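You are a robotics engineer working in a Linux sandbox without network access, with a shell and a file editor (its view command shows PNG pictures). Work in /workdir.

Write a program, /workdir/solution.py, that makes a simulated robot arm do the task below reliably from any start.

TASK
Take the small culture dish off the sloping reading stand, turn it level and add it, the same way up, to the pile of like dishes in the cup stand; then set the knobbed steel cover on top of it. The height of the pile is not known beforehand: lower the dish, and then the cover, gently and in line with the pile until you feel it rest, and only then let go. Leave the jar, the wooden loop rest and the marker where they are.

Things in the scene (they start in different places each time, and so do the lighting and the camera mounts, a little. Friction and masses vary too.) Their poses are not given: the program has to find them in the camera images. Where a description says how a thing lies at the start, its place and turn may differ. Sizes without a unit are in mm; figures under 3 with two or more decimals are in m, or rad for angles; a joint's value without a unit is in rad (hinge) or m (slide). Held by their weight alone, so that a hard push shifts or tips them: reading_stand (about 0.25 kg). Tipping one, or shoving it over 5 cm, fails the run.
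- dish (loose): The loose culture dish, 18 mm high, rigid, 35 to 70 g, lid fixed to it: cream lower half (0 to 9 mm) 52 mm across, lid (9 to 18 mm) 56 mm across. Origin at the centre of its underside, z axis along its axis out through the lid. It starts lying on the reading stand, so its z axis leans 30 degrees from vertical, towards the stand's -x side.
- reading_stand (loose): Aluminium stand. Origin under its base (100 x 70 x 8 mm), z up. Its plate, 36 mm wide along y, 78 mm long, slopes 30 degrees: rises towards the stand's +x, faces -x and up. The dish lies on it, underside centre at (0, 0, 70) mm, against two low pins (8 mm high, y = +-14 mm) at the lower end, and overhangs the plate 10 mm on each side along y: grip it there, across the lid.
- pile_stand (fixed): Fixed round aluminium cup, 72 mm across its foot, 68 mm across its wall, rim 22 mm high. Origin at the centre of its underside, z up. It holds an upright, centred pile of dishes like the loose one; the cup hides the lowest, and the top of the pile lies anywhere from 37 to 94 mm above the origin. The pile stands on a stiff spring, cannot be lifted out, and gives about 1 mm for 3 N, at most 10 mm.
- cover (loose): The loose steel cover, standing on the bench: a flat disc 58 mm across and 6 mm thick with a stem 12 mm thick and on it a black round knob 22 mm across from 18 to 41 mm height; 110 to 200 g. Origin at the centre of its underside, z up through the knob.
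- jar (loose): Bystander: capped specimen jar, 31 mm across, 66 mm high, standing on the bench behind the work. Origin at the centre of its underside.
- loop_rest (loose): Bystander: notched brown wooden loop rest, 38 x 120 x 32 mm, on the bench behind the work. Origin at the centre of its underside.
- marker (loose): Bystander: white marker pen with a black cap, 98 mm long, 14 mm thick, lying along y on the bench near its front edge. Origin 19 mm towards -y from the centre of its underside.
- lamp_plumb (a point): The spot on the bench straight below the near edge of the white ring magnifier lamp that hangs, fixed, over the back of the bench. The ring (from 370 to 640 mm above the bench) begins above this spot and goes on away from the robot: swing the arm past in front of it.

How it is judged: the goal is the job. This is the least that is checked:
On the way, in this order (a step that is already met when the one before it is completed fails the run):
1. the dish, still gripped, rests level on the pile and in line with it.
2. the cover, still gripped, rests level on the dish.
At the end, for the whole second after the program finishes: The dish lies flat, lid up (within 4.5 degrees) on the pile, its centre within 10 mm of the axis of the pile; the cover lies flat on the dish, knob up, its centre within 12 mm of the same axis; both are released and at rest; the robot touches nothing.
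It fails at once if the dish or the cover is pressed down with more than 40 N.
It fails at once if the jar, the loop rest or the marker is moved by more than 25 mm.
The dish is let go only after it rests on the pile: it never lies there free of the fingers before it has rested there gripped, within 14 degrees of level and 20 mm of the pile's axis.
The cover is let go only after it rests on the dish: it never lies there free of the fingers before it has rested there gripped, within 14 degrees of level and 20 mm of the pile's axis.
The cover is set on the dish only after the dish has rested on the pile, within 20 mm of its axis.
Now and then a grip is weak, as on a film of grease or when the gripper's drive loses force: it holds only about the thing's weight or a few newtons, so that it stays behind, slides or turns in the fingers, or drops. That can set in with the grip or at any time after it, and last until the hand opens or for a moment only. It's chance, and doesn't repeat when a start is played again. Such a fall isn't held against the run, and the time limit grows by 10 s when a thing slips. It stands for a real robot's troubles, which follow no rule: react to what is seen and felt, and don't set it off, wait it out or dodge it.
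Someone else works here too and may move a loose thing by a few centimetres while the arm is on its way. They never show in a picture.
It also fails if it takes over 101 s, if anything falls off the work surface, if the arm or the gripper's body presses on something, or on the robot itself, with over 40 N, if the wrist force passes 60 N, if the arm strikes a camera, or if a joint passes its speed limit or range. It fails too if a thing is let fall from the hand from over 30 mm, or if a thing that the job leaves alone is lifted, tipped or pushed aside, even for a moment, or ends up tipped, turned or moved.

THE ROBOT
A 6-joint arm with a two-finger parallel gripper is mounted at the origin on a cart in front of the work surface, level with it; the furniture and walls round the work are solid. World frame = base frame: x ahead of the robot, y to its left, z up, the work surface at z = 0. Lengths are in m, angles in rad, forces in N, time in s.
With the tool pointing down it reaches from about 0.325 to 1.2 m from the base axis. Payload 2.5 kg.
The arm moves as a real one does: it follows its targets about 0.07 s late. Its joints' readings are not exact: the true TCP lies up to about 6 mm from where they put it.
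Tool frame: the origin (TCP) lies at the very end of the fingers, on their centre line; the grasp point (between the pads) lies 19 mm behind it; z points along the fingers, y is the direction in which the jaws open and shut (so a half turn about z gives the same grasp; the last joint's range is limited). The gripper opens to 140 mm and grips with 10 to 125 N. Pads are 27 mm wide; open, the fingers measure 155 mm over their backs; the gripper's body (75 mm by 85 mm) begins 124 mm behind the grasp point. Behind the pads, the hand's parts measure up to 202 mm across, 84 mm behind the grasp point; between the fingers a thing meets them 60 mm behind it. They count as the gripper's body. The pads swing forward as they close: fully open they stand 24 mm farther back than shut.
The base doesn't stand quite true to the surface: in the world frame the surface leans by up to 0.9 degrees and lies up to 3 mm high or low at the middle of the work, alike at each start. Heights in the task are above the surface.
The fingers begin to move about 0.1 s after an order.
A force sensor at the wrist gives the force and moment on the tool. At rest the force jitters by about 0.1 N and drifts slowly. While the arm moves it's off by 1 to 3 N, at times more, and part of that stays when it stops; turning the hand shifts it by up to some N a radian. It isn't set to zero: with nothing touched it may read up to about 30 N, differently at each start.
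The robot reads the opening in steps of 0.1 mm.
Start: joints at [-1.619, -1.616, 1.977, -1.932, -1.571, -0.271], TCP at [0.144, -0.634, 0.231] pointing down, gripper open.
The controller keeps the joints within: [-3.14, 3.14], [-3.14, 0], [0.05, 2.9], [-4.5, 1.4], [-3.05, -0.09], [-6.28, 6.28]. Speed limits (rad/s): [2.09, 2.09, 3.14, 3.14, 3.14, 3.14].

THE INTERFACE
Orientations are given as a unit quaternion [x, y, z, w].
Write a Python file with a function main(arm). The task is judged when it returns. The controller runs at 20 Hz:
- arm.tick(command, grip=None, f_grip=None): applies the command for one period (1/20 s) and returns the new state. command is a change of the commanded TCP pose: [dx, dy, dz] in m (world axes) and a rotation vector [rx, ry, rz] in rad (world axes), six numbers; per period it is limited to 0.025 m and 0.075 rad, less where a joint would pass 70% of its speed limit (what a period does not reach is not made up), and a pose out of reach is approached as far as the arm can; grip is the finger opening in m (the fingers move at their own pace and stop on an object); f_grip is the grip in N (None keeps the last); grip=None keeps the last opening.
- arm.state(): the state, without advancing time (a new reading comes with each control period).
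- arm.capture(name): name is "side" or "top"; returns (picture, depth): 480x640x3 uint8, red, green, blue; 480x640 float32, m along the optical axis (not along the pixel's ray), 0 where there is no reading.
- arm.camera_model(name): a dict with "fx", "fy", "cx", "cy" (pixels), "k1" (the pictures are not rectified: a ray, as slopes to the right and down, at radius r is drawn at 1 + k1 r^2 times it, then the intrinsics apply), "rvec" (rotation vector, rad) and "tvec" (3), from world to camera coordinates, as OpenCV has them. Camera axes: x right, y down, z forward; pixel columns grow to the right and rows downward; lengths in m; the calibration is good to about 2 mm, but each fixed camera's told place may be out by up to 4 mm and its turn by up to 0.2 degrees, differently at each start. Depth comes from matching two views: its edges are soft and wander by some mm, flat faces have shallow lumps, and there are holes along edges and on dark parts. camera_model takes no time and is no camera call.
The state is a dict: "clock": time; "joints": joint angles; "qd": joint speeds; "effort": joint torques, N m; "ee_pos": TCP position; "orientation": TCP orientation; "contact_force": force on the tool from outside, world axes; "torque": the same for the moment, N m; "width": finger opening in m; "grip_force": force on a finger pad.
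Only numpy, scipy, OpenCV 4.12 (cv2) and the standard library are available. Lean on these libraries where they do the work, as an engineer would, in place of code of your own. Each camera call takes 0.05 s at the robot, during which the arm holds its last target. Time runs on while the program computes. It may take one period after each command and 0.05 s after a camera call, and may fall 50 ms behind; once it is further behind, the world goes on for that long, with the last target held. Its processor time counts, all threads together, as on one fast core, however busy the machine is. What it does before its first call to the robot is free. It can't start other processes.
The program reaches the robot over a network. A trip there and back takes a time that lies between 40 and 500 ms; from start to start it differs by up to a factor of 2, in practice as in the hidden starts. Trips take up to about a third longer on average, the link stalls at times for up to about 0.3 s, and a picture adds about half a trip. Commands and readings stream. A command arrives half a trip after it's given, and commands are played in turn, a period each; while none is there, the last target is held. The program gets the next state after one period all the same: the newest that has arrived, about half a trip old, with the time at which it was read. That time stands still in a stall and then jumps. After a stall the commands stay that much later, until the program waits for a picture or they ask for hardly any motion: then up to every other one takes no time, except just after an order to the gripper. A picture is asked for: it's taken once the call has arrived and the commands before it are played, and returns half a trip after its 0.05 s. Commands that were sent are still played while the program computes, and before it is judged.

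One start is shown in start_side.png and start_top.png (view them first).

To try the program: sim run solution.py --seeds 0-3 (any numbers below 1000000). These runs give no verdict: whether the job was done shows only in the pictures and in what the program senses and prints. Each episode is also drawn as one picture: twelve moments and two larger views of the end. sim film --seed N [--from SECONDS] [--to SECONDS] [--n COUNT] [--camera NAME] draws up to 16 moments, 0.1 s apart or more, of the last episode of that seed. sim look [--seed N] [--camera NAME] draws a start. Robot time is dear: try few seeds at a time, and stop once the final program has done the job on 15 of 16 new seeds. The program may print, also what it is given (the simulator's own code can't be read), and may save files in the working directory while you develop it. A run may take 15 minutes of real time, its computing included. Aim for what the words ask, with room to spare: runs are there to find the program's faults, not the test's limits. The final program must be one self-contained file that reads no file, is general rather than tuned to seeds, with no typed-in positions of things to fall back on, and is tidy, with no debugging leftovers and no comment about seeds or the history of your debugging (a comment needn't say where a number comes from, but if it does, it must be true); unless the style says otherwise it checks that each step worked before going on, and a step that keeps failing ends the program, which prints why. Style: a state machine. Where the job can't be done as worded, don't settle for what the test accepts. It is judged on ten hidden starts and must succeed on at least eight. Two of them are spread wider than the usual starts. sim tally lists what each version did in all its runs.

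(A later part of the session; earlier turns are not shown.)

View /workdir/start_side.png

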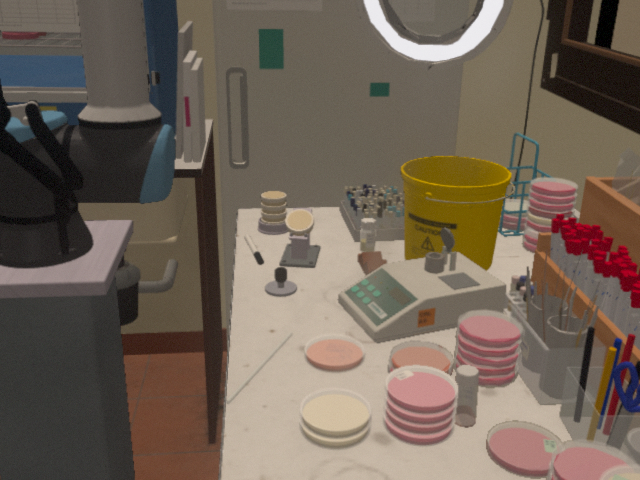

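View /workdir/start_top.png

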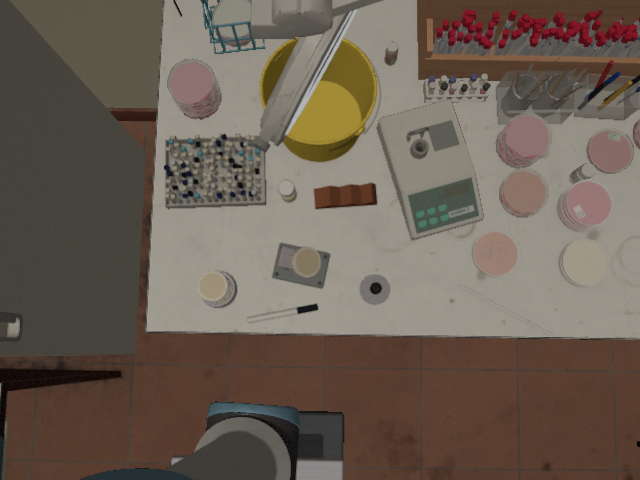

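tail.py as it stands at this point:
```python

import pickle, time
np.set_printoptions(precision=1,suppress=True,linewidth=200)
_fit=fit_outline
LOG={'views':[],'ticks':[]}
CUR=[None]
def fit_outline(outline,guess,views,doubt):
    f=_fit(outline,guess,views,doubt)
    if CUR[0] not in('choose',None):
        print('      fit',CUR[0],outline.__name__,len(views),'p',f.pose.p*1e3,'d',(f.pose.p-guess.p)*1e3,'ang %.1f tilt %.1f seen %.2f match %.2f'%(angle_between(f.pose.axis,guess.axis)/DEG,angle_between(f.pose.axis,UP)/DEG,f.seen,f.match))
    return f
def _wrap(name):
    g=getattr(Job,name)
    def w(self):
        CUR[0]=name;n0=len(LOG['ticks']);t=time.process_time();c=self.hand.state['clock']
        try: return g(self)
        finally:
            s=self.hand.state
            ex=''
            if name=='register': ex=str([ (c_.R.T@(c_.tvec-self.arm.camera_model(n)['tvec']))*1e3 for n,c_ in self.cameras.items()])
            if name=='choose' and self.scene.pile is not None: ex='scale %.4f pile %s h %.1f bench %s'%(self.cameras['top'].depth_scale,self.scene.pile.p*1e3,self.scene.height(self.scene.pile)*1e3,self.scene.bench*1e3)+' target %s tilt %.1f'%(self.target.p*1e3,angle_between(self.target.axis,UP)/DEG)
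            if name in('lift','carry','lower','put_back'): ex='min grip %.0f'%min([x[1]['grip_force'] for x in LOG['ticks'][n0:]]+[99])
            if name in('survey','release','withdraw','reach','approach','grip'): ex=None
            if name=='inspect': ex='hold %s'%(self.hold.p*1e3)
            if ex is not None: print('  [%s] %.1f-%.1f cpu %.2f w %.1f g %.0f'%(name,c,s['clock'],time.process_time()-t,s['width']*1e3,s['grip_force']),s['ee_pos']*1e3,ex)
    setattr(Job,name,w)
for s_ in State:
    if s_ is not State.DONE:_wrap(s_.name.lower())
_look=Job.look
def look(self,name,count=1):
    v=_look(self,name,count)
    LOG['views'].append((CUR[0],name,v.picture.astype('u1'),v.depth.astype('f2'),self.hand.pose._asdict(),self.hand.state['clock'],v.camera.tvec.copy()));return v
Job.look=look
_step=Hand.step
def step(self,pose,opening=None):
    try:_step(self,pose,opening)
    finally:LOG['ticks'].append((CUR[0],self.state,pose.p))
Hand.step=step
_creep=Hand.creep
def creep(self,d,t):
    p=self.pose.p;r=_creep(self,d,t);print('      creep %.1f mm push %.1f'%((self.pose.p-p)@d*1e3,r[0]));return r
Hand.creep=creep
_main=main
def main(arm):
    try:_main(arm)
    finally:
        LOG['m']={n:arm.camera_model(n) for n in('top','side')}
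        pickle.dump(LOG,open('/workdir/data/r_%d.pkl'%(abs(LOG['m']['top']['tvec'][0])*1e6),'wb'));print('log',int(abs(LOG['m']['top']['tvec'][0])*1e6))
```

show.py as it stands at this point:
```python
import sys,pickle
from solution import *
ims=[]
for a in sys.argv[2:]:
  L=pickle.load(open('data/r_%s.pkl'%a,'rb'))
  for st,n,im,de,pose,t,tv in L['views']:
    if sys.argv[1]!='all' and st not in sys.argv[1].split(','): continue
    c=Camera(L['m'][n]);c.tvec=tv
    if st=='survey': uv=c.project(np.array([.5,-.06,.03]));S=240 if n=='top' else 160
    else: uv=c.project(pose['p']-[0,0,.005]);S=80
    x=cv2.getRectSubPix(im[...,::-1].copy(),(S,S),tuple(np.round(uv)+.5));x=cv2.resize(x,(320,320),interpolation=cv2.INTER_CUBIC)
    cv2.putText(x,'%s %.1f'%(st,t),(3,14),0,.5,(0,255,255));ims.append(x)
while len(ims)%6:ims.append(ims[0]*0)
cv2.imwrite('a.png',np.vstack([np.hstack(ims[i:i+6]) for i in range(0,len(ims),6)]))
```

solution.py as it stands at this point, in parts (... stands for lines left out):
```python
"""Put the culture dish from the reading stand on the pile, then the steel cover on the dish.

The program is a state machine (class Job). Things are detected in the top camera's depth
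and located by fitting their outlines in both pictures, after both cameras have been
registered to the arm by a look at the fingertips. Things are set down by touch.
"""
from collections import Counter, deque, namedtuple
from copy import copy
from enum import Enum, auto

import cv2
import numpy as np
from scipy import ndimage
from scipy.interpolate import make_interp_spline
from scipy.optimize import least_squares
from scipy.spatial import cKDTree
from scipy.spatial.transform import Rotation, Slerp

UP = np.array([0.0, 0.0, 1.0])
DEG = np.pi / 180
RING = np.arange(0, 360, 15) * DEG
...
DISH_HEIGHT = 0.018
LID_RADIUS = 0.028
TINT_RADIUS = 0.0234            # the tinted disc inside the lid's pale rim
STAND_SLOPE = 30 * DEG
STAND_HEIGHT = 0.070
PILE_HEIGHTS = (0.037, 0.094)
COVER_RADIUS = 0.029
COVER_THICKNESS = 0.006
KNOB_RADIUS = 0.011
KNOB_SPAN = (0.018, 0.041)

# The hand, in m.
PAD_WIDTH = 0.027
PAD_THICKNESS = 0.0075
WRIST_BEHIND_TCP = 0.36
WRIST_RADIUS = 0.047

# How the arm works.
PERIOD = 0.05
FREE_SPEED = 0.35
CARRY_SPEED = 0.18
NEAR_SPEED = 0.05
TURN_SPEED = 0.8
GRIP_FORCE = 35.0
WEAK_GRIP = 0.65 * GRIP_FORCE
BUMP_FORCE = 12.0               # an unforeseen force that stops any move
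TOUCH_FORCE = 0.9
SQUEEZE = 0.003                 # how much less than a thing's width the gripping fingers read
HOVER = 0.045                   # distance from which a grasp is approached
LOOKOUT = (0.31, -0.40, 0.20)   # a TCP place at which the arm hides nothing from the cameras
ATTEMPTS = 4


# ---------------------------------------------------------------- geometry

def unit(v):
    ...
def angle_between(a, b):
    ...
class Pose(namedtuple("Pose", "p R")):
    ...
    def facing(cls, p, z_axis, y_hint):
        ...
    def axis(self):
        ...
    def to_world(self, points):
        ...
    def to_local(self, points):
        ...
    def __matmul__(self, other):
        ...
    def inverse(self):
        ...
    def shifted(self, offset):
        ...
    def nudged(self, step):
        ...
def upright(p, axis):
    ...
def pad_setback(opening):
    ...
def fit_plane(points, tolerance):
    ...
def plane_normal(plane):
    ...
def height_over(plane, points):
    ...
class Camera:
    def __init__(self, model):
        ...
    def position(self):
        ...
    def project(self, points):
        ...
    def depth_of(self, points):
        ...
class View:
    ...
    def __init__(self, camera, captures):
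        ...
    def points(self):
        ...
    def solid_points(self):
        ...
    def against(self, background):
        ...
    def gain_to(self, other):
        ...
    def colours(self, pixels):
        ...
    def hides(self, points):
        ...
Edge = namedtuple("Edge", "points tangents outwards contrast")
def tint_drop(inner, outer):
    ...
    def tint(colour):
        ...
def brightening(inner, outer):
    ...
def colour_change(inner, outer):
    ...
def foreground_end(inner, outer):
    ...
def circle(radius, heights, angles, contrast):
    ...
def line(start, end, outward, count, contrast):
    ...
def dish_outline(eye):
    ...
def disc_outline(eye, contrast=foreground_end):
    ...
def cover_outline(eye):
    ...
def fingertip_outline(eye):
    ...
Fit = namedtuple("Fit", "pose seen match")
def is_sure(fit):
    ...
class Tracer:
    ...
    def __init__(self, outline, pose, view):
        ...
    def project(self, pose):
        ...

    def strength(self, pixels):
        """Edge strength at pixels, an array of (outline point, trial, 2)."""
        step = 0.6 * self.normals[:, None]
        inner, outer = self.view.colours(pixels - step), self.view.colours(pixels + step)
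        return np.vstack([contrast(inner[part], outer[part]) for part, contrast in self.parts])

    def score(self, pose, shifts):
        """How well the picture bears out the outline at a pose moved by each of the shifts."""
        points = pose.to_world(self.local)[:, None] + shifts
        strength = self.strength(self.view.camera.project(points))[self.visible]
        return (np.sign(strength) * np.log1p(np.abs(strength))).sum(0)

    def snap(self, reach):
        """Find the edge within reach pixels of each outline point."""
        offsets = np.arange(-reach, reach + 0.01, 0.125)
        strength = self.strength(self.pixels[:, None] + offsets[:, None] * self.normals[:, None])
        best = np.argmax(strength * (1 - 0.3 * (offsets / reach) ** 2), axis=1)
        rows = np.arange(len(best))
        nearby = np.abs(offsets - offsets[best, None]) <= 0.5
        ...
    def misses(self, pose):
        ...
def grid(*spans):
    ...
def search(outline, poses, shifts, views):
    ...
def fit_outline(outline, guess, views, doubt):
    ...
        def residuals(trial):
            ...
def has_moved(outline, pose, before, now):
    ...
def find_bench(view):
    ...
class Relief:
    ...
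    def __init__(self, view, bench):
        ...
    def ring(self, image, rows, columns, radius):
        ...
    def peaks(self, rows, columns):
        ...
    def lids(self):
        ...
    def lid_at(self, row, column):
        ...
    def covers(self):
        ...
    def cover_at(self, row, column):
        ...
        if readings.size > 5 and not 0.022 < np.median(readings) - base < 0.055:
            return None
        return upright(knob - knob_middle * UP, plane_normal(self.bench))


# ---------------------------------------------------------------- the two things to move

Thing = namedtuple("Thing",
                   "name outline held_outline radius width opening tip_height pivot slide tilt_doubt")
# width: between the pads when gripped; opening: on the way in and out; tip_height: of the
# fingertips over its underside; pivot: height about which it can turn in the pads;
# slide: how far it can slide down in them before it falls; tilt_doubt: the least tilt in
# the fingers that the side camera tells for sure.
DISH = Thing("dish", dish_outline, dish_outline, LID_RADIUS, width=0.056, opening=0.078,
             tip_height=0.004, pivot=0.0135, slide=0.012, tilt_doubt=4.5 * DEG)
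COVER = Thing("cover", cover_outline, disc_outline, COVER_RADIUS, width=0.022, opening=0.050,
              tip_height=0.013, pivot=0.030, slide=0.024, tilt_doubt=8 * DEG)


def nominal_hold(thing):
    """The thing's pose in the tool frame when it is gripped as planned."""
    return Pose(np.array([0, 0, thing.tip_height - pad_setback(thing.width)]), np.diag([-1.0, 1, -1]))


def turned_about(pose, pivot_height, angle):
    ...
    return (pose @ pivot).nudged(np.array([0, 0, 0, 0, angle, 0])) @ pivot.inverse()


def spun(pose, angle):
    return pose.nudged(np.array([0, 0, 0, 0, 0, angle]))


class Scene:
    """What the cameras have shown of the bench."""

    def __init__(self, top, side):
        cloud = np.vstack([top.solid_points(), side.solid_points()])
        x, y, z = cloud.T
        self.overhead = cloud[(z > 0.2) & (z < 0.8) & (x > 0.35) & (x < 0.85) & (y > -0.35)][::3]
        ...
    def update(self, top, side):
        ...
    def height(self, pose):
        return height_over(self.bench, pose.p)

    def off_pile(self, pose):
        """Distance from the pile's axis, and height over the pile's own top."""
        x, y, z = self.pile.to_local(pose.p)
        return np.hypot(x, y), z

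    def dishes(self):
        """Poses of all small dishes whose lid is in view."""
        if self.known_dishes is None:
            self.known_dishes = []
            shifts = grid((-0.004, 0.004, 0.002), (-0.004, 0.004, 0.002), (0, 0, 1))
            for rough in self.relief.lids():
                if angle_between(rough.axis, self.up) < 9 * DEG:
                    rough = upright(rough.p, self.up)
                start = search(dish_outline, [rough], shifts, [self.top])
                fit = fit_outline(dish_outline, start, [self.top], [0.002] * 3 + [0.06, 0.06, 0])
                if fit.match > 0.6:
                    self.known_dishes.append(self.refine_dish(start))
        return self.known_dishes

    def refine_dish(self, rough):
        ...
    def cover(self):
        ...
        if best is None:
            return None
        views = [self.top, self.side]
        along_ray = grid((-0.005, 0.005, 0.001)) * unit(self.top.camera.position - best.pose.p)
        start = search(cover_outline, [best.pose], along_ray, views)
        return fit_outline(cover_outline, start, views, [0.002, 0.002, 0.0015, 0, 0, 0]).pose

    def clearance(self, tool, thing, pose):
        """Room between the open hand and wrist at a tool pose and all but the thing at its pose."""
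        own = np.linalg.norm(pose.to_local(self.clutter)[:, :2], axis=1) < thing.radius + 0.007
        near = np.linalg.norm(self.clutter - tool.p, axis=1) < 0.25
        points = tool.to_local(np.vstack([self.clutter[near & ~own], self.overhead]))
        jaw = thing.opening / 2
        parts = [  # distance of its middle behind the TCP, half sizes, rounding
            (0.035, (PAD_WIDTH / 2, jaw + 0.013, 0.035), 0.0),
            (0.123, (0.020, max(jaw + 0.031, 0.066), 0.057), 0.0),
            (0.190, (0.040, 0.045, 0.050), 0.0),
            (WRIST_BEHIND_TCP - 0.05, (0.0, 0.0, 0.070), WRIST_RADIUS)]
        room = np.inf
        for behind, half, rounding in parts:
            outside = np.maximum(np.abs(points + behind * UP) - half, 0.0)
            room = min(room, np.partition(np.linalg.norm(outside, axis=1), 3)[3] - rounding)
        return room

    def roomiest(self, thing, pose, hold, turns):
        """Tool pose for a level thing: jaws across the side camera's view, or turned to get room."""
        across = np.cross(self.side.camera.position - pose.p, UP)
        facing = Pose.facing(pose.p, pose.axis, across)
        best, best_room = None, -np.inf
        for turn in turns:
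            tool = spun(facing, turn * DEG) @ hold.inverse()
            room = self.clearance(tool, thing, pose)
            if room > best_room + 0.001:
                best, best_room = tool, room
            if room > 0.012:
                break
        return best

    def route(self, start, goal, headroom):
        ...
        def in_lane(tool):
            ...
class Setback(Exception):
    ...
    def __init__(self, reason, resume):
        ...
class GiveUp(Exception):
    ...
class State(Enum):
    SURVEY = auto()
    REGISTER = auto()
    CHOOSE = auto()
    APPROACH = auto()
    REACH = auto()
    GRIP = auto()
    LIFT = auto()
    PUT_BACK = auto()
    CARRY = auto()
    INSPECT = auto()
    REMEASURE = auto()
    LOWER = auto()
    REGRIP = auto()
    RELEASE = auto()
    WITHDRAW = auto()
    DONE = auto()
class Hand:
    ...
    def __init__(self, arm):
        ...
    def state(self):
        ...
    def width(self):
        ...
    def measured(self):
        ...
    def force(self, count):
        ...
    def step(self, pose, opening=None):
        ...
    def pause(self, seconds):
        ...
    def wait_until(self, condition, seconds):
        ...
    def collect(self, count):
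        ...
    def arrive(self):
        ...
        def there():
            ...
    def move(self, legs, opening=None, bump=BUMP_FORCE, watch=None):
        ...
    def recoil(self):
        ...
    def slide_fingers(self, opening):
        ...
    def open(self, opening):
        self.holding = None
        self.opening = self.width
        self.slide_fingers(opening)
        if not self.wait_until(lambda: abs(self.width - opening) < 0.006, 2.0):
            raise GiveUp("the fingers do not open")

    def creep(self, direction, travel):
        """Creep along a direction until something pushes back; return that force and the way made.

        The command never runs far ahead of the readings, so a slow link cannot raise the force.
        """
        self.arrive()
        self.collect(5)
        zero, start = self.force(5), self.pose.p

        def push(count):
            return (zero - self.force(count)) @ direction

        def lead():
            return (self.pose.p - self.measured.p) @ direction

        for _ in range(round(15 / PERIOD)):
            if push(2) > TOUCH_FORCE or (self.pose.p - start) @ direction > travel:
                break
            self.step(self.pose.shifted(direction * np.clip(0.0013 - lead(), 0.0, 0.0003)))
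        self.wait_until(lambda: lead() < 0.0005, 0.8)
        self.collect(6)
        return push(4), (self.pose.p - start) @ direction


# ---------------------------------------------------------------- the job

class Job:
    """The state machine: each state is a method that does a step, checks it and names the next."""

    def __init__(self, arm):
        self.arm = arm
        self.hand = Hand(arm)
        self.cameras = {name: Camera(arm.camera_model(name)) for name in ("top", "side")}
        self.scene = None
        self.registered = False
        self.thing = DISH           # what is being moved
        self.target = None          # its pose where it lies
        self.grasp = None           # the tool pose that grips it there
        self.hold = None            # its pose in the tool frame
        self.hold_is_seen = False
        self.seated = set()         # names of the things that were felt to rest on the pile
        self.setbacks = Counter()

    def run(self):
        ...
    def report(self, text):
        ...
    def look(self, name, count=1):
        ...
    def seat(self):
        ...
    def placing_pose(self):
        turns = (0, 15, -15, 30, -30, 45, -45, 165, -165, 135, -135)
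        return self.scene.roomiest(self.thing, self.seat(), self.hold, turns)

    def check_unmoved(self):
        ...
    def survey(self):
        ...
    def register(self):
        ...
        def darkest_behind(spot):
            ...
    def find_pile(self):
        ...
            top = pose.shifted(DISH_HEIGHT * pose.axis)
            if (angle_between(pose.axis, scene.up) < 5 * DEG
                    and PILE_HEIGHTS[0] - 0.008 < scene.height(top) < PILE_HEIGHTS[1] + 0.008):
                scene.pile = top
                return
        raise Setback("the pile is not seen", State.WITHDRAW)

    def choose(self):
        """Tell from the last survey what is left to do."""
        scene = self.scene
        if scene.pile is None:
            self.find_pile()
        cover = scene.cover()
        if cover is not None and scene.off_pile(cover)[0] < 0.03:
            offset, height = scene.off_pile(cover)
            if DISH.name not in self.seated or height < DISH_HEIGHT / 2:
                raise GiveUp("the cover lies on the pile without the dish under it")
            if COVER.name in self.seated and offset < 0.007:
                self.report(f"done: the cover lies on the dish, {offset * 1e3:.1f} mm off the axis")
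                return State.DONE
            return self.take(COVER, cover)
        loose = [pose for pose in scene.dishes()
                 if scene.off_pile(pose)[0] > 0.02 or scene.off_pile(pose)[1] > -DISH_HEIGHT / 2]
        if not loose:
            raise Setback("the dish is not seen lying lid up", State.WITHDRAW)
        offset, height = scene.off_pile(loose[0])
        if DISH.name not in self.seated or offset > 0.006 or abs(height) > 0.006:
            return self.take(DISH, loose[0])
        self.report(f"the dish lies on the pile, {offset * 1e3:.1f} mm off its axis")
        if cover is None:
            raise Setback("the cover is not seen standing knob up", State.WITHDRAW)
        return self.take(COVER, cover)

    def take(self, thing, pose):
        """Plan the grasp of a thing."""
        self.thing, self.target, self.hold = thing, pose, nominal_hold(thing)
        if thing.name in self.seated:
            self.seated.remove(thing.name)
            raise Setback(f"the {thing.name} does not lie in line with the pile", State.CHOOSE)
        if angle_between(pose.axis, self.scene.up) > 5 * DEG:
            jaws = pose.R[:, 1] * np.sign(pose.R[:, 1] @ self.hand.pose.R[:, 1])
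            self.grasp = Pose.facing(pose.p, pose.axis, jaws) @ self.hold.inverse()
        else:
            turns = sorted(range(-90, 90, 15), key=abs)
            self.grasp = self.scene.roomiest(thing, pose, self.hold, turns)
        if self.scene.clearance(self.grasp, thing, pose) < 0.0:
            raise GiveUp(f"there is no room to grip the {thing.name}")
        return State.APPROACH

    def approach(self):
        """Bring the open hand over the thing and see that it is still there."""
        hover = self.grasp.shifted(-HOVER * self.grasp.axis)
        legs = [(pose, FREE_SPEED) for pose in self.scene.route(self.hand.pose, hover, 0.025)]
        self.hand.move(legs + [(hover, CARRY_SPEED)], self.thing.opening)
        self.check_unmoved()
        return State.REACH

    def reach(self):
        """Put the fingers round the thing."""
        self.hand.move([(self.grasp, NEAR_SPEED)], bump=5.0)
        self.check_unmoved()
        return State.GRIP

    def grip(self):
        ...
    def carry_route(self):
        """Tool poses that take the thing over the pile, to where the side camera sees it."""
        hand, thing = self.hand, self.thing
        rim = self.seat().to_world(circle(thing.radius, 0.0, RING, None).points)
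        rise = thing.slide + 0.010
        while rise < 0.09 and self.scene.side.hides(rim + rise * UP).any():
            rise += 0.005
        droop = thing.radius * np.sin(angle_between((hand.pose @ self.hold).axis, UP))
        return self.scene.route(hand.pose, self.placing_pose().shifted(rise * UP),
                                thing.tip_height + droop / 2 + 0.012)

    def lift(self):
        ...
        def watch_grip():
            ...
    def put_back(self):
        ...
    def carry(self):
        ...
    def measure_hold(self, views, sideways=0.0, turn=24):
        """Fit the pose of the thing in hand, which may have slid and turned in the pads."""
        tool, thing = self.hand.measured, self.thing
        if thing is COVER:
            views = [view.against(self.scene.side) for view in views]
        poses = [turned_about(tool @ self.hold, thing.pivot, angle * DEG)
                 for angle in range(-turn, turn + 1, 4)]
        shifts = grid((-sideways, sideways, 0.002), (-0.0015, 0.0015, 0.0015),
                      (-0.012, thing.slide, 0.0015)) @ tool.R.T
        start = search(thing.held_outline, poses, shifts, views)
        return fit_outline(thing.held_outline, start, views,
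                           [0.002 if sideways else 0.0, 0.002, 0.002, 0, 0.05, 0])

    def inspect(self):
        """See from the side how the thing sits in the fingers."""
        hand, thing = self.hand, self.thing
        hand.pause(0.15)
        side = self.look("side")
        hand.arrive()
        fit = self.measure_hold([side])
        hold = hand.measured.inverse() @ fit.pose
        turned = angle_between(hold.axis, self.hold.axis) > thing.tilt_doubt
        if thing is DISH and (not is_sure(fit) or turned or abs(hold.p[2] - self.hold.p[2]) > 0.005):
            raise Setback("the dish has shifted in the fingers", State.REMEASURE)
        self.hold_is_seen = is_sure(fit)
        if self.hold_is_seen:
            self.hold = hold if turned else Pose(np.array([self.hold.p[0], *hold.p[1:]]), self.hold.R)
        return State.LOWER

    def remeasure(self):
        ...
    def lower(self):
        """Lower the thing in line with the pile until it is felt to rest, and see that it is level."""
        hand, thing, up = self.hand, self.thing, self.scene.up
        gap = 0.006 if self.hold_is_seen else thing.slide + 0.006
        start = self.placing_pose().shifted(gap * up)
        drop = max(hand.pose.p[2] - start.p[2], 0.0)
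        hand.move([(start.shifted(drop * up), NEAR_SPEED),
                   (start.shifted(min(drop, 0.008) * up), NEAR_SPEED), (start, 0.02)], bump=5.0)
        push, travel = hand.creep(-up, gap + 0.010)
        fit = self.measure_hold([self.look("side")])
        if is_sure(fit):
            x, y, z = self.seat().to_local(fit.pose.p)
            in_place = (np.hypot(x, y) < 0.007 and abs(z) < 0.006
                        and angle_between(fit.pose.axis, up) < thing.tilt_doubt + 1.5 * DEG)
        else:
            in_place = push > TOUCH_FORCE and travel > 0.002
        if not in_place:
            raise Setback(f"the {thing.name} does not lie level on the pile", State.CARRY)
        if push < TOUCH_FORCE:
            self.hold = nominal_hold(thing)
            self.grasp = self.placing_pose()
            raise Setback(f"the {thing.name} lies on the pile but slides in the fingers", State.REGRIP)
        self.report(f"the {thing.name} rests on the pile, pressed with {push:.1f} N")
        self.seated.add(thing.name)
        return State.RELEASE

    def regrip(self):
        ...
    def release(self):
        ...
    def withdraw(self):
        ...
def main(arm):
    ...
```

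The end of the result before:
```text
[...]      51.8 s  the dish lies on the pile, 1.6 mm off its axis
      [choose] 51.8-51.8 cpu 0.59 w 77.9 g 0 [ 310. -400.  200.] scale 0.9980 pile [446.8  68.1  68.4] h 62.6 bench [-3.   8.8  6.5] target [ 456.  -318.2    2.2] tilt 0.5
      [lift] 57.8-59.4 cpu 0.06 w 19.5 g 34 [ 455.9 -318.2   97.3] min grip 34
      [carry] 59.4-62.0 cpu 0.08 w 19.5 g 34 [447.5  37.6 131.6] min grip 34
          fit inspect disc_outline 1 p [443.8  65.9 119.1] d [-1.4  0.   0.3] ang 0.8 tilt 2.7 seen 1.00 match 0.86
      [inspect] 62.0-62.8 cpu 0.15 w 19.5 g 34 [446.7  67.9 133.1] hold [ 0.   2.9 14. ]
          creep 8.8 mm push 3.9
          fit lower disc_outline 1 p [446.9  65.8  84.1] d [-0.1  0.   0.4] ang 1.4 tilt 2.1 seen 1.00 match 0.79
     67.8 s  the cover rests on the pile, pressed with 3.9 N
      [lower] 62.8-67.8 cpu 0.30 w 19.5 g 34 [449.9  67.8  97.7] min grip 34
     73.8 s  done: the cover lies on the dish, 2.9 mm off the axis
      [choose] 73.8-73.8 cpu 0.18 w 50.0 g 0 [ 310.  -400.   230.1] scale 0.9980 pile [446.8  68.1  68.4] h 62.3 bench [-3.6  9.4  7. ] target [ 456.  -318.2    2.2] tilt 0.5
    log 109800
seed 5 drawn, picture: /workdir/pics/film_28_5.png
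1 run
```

```bash
cd /workdir; python3 show.py survey 108081; sim film --seed 9 --from 11.5 --to 13.2 --n 12
```

View /workdir/pics/film_26_9.png

```text
picture: /workdir/pics/part_0_9.png
```

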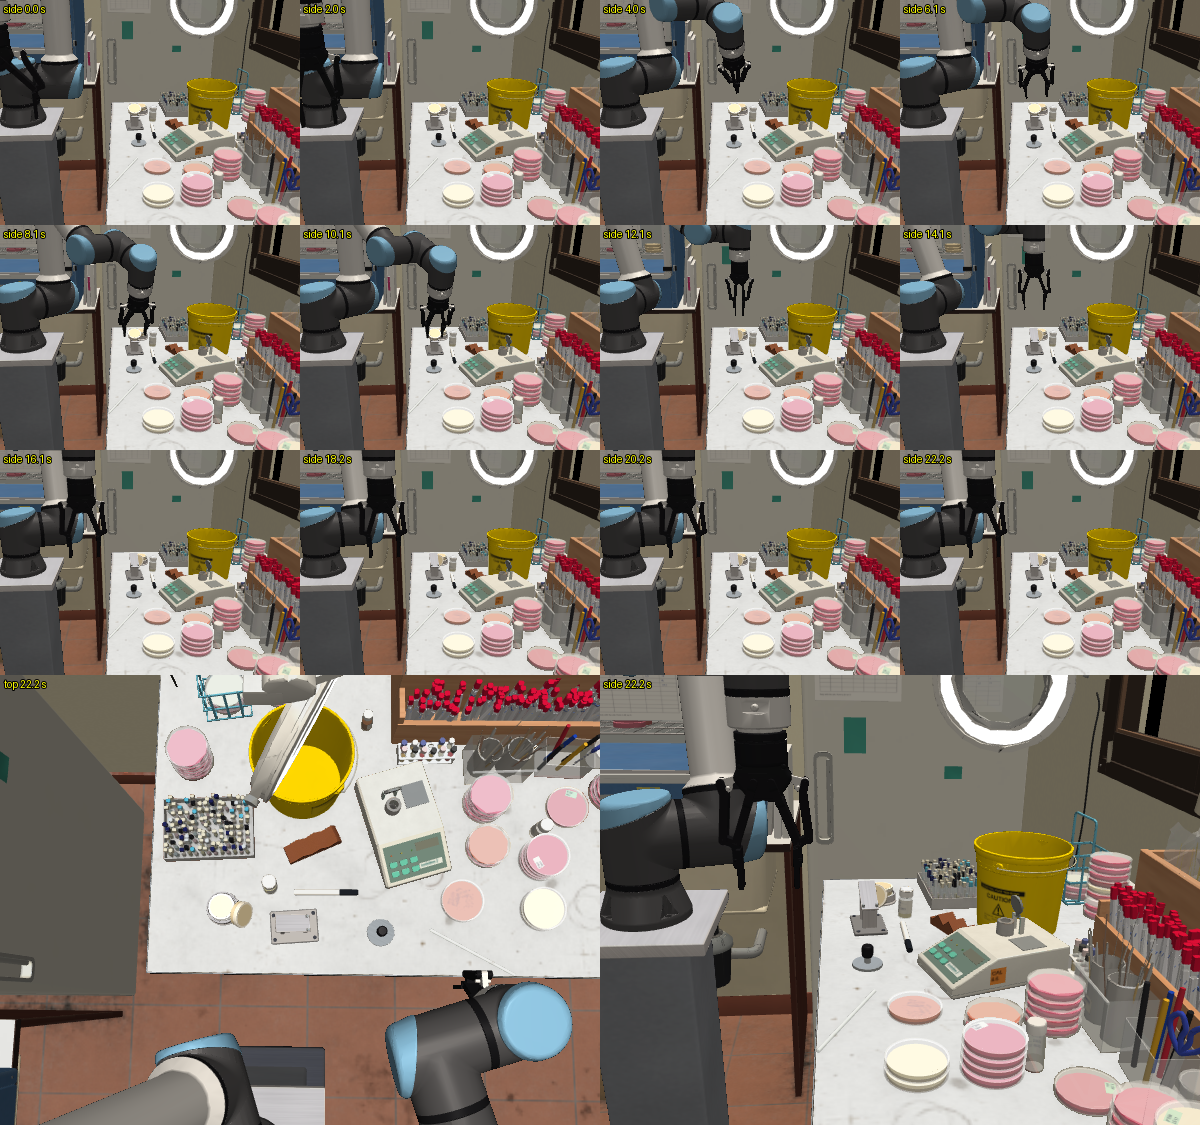

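```bash
cd /workdir; python3 - <<'E'
s=open('solution.py').read()
def rep(a,b):
    global s
    assert s.count(a)==1,(s.count(a),a)
    s=s.replace(a,b)
def between(a,b,new):
    global s
    i=s.index(a);j=s.index(b,i);s=s[:i]+new+s[j:]
# faster score
between("    def score(self","    def snap",'''    def score(self, pose, shifts):
        """How well the picture bears out the outline at its pose moved by each of the shifts."""
        camera = self.view.camera
        moves = camera.project(pose.p + shifts) - camera.project(pose.p)
        strength = self.strength(self.pixels[:, None] + moves)[self.visible]
        return (np.sign(strength) * np.log1p(np.abs(strength))).sum(0)

''')
between("Thing = namedtuple","def nominal_hold",'''@dataclass(frozen=True)
class Thing:
    name: str
    outline: Callable       # as it lies free
    held_outline: Callable  # as it hangs in the fingers
    radius: float
    height: float
    width: float            # between the pads when it is gripped
    opening: float          # of the fingers on their way in and out
    tip_height: float       # of the fingertips over its underside
    pivot: float            # height at which it can turn between the pads
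    tilt_doubt: float       # the least tilt in the fingers that the side camera tells for sure

    @property
    def slide(self):
        """How far it can slide down between the pads before it falls."""
        return self.height - self.tip_height


DISH = Thing("dish", dish_outline, dish_outline, LID_RADIUS, DISH_HEIGHT, width=0.056,
             opening=0.078, tip_height=0.004, pivot=0.0135, tilt_doubt=4.5 * DEG)
COVER = Thing("cover", cover_outline, disc_outline, COVER_RADIUS, KNOB_SPAN[1], width=0.022,
              opening=0.050, tip_height=0.013, pivot=0.030, tilt_doubt=8 * DEG)


''')
rep("from copy import copy\nfrom enum import Enum, auto\n","from copy import copy\nfrom dataclasses import dataclass\nfrom enum import Enum, auto\nfrom typing import Callable\n")
# fallen things
rep('''    def clearance(self''','''    def fallen(self, thing, before):
        """The pose of a thing that has come to lie aslant since an earlier relief, or None."""
        relief, views = self.relief, [self.top, self.side]
        risen = relief.in_reach & (relief.height > before.height + 0.006) & (relief.height < 0.15)
        labels, count = ndimage.label(ndimage.binary_opening(risen, iterations=2))
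        patches = [relief.points[(labels == i + 1) & self.top.valid] for i in range(count)]
        axes = [[np.sin(tilt) * np.cos(turn), np.sin(tilt) * np.sin(turn), np.cos(tilt)]
                for tilt in np.arange(10, 71, 15) * DEG
                for turn in np.linspace(0, 2 * np.pi, int(4 + 16 * np.sin(tilt)), endpoint=False)]
        shifts = grid(*[(-0.012, 0.012, 0.003)] * 3)
        for patch in sorted(patches, key=len, reverse=True)[:2]:
            if len(patch) < 150:
                break
            poses = [upright(patch.mean(0) - 0.014 * np.array(axis), axis) for axis in axes]
            fit = Fit(search(thing.outline, poses, shifts, views), 0.0, 0.0)
            for _ in range(2):
                fit = fit_outline(thing.outline, fit.pose, views, [0.003] * 3 + [0.15, 0.15, 0])
            if fit.match > 0.65:
                return upright(fit.pose.p, fit.pose.axis)
        return None

    def clearance(self''')
rep("        room = np.inf\n","        room = np.linalg.norm(tool.to_world(-WRIST_BEHIND_TCP * UP)[:2]) - WRIST_FROM_BASE\n")
rep("WRIST_RADIUS = 0.047\n","WRIST_RADIUS = 0.047\nWRIST_FROM_BASE = 0.29          # the wrist is kept this far from the base axis\n")
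between("    def roomiest","    def route",'''    def roomiest(self, thing, options):
        """The first (pose, hold) of a thing that leaves the hand ample room, else the roomiest."""
        best, best_room = None, -np.inf
        for pose, hold in options:
            room = self.clearance(pose @ hold.inverse(), thing, pose)
            if room > best_room + 0.001:
                best, best_room = (pose, hold), room
            if room > 0.010:
                break
        return *best, best_room

    def spins(self, pose, angles):
        """A level pose with its y axis across the side camera's view, spun by angles in degrees."""
        facing = Pose.facing(pose.p, pose.axis, np.cross(self.side.camera.position - pose.p, UP))
        return [facing.nudged(np.array([0, 0, 0, 0, 0, angle * DEG])) for angle in angles]

''')
between("def spun(","class Scene","")
rep('''        turns = (0, 15, -15, 30, -30, 45, -45, 165, -165, 135, -135)
        return self.scene.roomiest(self.thing, self.seat(), self.hold, turns)''','''        """The tool pose that has the thing in hand resting on the pile."""
        seats = self.scene.spins(self.seat(), (0, 15, -15, 30, -30, 45, -45, 165, -165, 135, -135))
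        seat = self.scene.roomiest(self.thing, [(seat, self.hold) for seat in seats])[0]
        return seat @ self.hold.inverse()''')
between("    def choose(self)","    def approach(self)",'''    def choose(self):
        """Tell from the last survey what is left to do."""
        scene = self.scene
        if scene.pile is None:
            self.find_pile()
        cover = scene.cover()
        if cover is not None and scene.off_pile(cover)[0] < 0.03:
            offset, height = scene.off_pile(cover)
            if DISH.name not in self.seated or height < DISH_HEIGHT / 2:
                raise GiveUp("the cover lies on the pile without the dish under it")
            if COVER.name in self.seated and offset < 0.007:
                self.report(f"done: the cover lies on the dish, {offset * 1e3:.1f} mm off the axis")
                return State.DONE
            return self.take(COVER, cover)
        dish = next((pose for pose in scene.dishes() if not scene.is_pile_top(pose)), None)
        if dish is not None and DISH.name in self.seated:
            offset, height = scene.off_pile(dish)
            if offset < 0.006 and abs(height) < 0.006:
                self.report(f"the dish lies on the pile, {offset * 1e3:.1f} mm off its axis")
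                return self.take(COVER, cover)
        return self.take(DISH, dish)

    def take(self, thing, pose):
        """Plan the grasp of a thing at a pose; without a pose, look for it where it may have fallen."""
        scene, self.thing = self.scene, thing
        if pose is None and self.relief_before:
            pose = scene.fallen(thing, self.relief_before)
        if pose is None:
            raise Setback(f"the {thing.name} is not seen lying the right way up", State.WITHDRAW)
        if thing.name in self.seated:
            self.seated.remove(thing.name)
            raise Setback(f"the {thing.name} does not lie in line with the pile", State.CHOOSE)
        tilt, hold = angle_between(pose.axis, scene.up), nominal_hold(thing)
        if tilt < 5 * DEG:
            if abs(scene.height(pose)) < 0.006 and thing is DISH:
                pose = pose.shifted(-scene.height(pose) * UP)
            options = [(spun, hold) for spun in scene.spins(pose, sorted(range(-90, 90, 15), key=abs))]
        else:
            # The jaws stay horizontal; where room is short, the hand leans less than the thing.
            way = 1.0 if pose.R[:, 1] @ self.hand.pose.R[:, 1] > 0 else -1.0
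            pose = Pose.facing(pose.p, pose.axis, way * pose.R[:, 1])
            pitches = np.arange(np.clip(tilt - 40 * DEG, 0.0, 40 * DEG), min(tilt, 46 * DEG), 5 * DEG)
            options = [(pose, turned_about(hold, thing.pivot, -way * pitch)) for pitch in pitches]
        self.target, self.hold, room = scene.roomiest(thing, options)
        if room < 0.0:
            raise Setback(f"there is no room to grip the {thing.name}", State.WITHDRAW)
        self.grasp = self.target @ self.hold.inverse()
        self.relief_before = scene.relief
        return State.APPROACH

''')
rep('''    def dishes(self):''','''    def is_pile_top(self, dish):
        offset, height = self.off_pile(dish)
        return offset < 0.02 and height < -DISH_HEIGHT / 2

    def dishes(self):''')
rep("        self.hold_is_seen = False\n","        self.relief_before = None   # the bench as it was when that grasp was planned\n")
between("    def creep(self","\n\n# ---------------------------------------------------------------- the job",'''    def creep(self, direction, travel, brisk=0.0):
        """Creep along a direction until something pushes back; return that force and the way made.

        The command never runs far ahead of the readings, so a slow link cannot raise the force.
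        It may run somewhat further ahead for the first stretch, brisk.
        """
        self.arrive()
        self.collect(4)
        zero, start = self.force(4), self.pose.p

        def push(count):
            return (zero - self.force(count)) @ direction

        def made(pose):
            return (pose.p - start) @ direction

        for _ in range(round(25 / PERIOD)):
            felt = made(self.measured)
            if push(2) > TOUCH_FORCE or made(self.pose) >= travel:
                self.wait_until(lambda: made(self.pose) - made(self.measured) < 0.0005, 0.8)
                self.collect(6)
                if push(4) > TOUCH_FORCE or made(self.pose) >= travel:
                    break
            else:
                goal = max(felt + FINE_LEAD, min(felt + BRISK_LEAD, brisk))
                advance = np.clip(goal - made(self.pose), 0.0, 0.0006 if goal <= brisk else 0.0003)
                self.step(self.pose.shifted(advance * direction))
        return push(4), made(self.pose)
''')
rep("TOUCH_FORCE = 0.9\n","TOUCH_FORCE = 0.9\nFINE_LEAD = 0.0013              # how far a creeping command may run ahead of the readings\nBRISK_LEAD = 0.0032\n")
rep("rise = thing.slide + 0.010","rise = thing.slide + 0.006")
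rep('''        if thing is COVER:
            views = [view.against(self.scene.side) for view in views]
''','''        if thing is COVER:
            if self.scene.off_pile(self.target)[0] < 0.06:  # the background shows the cover itself
                return Fit(tool @ self.hold, 0.0, 0.0)
            views = [view.against(self.scene.side) for view in views]
''')
rep('''        self.hold_is_seen = is_sure(fit)
        if self.hold_is_seen:
''','''        if is_sure(fit):
''')
between('''        gap = 0.006 if self.hold_is_seen''','''        fit = self.measure_hold([self.look("side")])''','''        rest = self.placing_pose()
        # Below this gap the fingertips could press on the thing if it slipped down onto the pile.
        tips = self.hold.to_local([[-PAD_WIDTH / 2, 0, 0], [PAD_WIDTH / 2, 0, 0]])
        gap = max(thing.height - tips[:, 2].min(), 0.010) + 0.002
        height = max(hand.pose.p[2] - rest.p[2], gap)
        hand.move([(rest.shifted(height * up), NEAR_SPEED), (rest.shifted(gap * up), NEAR_SPEED)], bump=5.0)
        push, travel = hand.creep(-up, gap + 0.010, brisk=gap - 0.003)
''')
rep("in_place = push > TOUCH_FORCE and travel > 0.002","in_place = push > TOUCH_FORCE and (thing is COVER or travel > gap - 0.005)")
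open('solution.py','w').write(s)
t=open('tail.py').read()
t=t.replace("def creep(self,d,t):","def creep(self,d,t,brisk=0.):").replace("_creep(self,d,t)","_creep(self,d,t,brisk)").replace("((self.pose.p-p)@d*1e3,r[0]))","((self.pose.p-p)@d*1e3-(t*1e3-10 if brisk else 0),r[0]))")
open('tail.py','w').write(t)
E
cat > t7.py <<'E'
import sys,pickle,types,time
from solution import *
import solution
np.set_printoptions(precision=1,suppress=True,linewidth=200)
L=pickle.load(open('data/r_%s.pkl'%sys.argv[1],'rb'));C={n:Camera(L['m'][n]) for n in L['m']}
for st,n,im,de,pose,t,tv in L['views']:C[n].tvec=tv
C['top'].depth_scale=1.0034
S=[View(C[n],[(im,de.astype('f4'))]) for st,n,im,de,pose,t,tv in L['views'] if st=='survey']
sc=Scene(S[1],S[0]);r0=sc.relief
_f=fit_outline
def f(*a):
    r=_f(*a);print('   fit',r.pose.p*1e3,angle_between(r.pose.axis,UP)/DEG,r[1:]);return r
solution.fit_outline=f
for k in (2,4):
  sc.update(S[k+1],S[k]);t=time.process_time();p=sc.fallen(DISH,r0);print(p.p*1e3,p.axis,time.process_time()-t)
j=Job.__new__(Job);j.scene=sc;j.relief_before=r0;j.seated=set();j.hand=types.SimpleNamespace(pose=Pose.facing([0,0,0],-UP,[-1,0,0]))
j.take(DISH,p);print(j.grasp.p*1e3,j.grasp.R*100,j.hold.p*1e3,sc.clearance(j.grasp,DISH,p)*1e3)
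ims=[]
for v in S[k:k+2]:
    u=np.round(v.camera.project(p.p)).astype(int)-35
    T=Tracer(dish_outline,p,v)
    x=cv2.resize(v.picture[u[1]:u[1]+70,u[0]:u[0]+70,::-1].astype('u1'),None,fx=8,fy=8,interpolation=cv2.INTER_NEAREST)
    for q in T.pixels:cv2.circle(x,tuple(((q-u+.5)*8).astype(int)),2,(0,0,255),-1)
    ims.append(x)
cv2.imwrite('a.png',np.hstack(ims))
E
python3 t7.py 108081
```

View /workdir/a.png

```text
   fit [506.3  23.2  26. ] 60.841019567318966 (np.float64(1.4791666666666667), np.float64(0.8732394366197183))
   fit [506.3  23.3  26.2] 61.23930030301436 (np.float64(1.4791666666666667), np.float64(0.8591549295774648))
[506.3  23.3  26.2] [-0.3 -0.8  0.5] 2.044026229
   fit [505.5  23.3  26.2] 60.61497150895919 (np.float64(1.4791666666666667), np.float64(0.8732394366197183))
   fit [505.5  23.4  26.4] 60.72343080137769 (np.float64(1.5), np.float64(0.8472222222222222))
[505.5  23.4  26.4] [-0.3 -0.8  0.5] 1.6206537449999994
[502.9  15.2  21.4] [[-28.9 -95.4   8. ]
 [-92.   30.   25.3]
 [-26.5  -0.  -96.4]] [-9.6  0.  -2.6] 7.870698040519375
```

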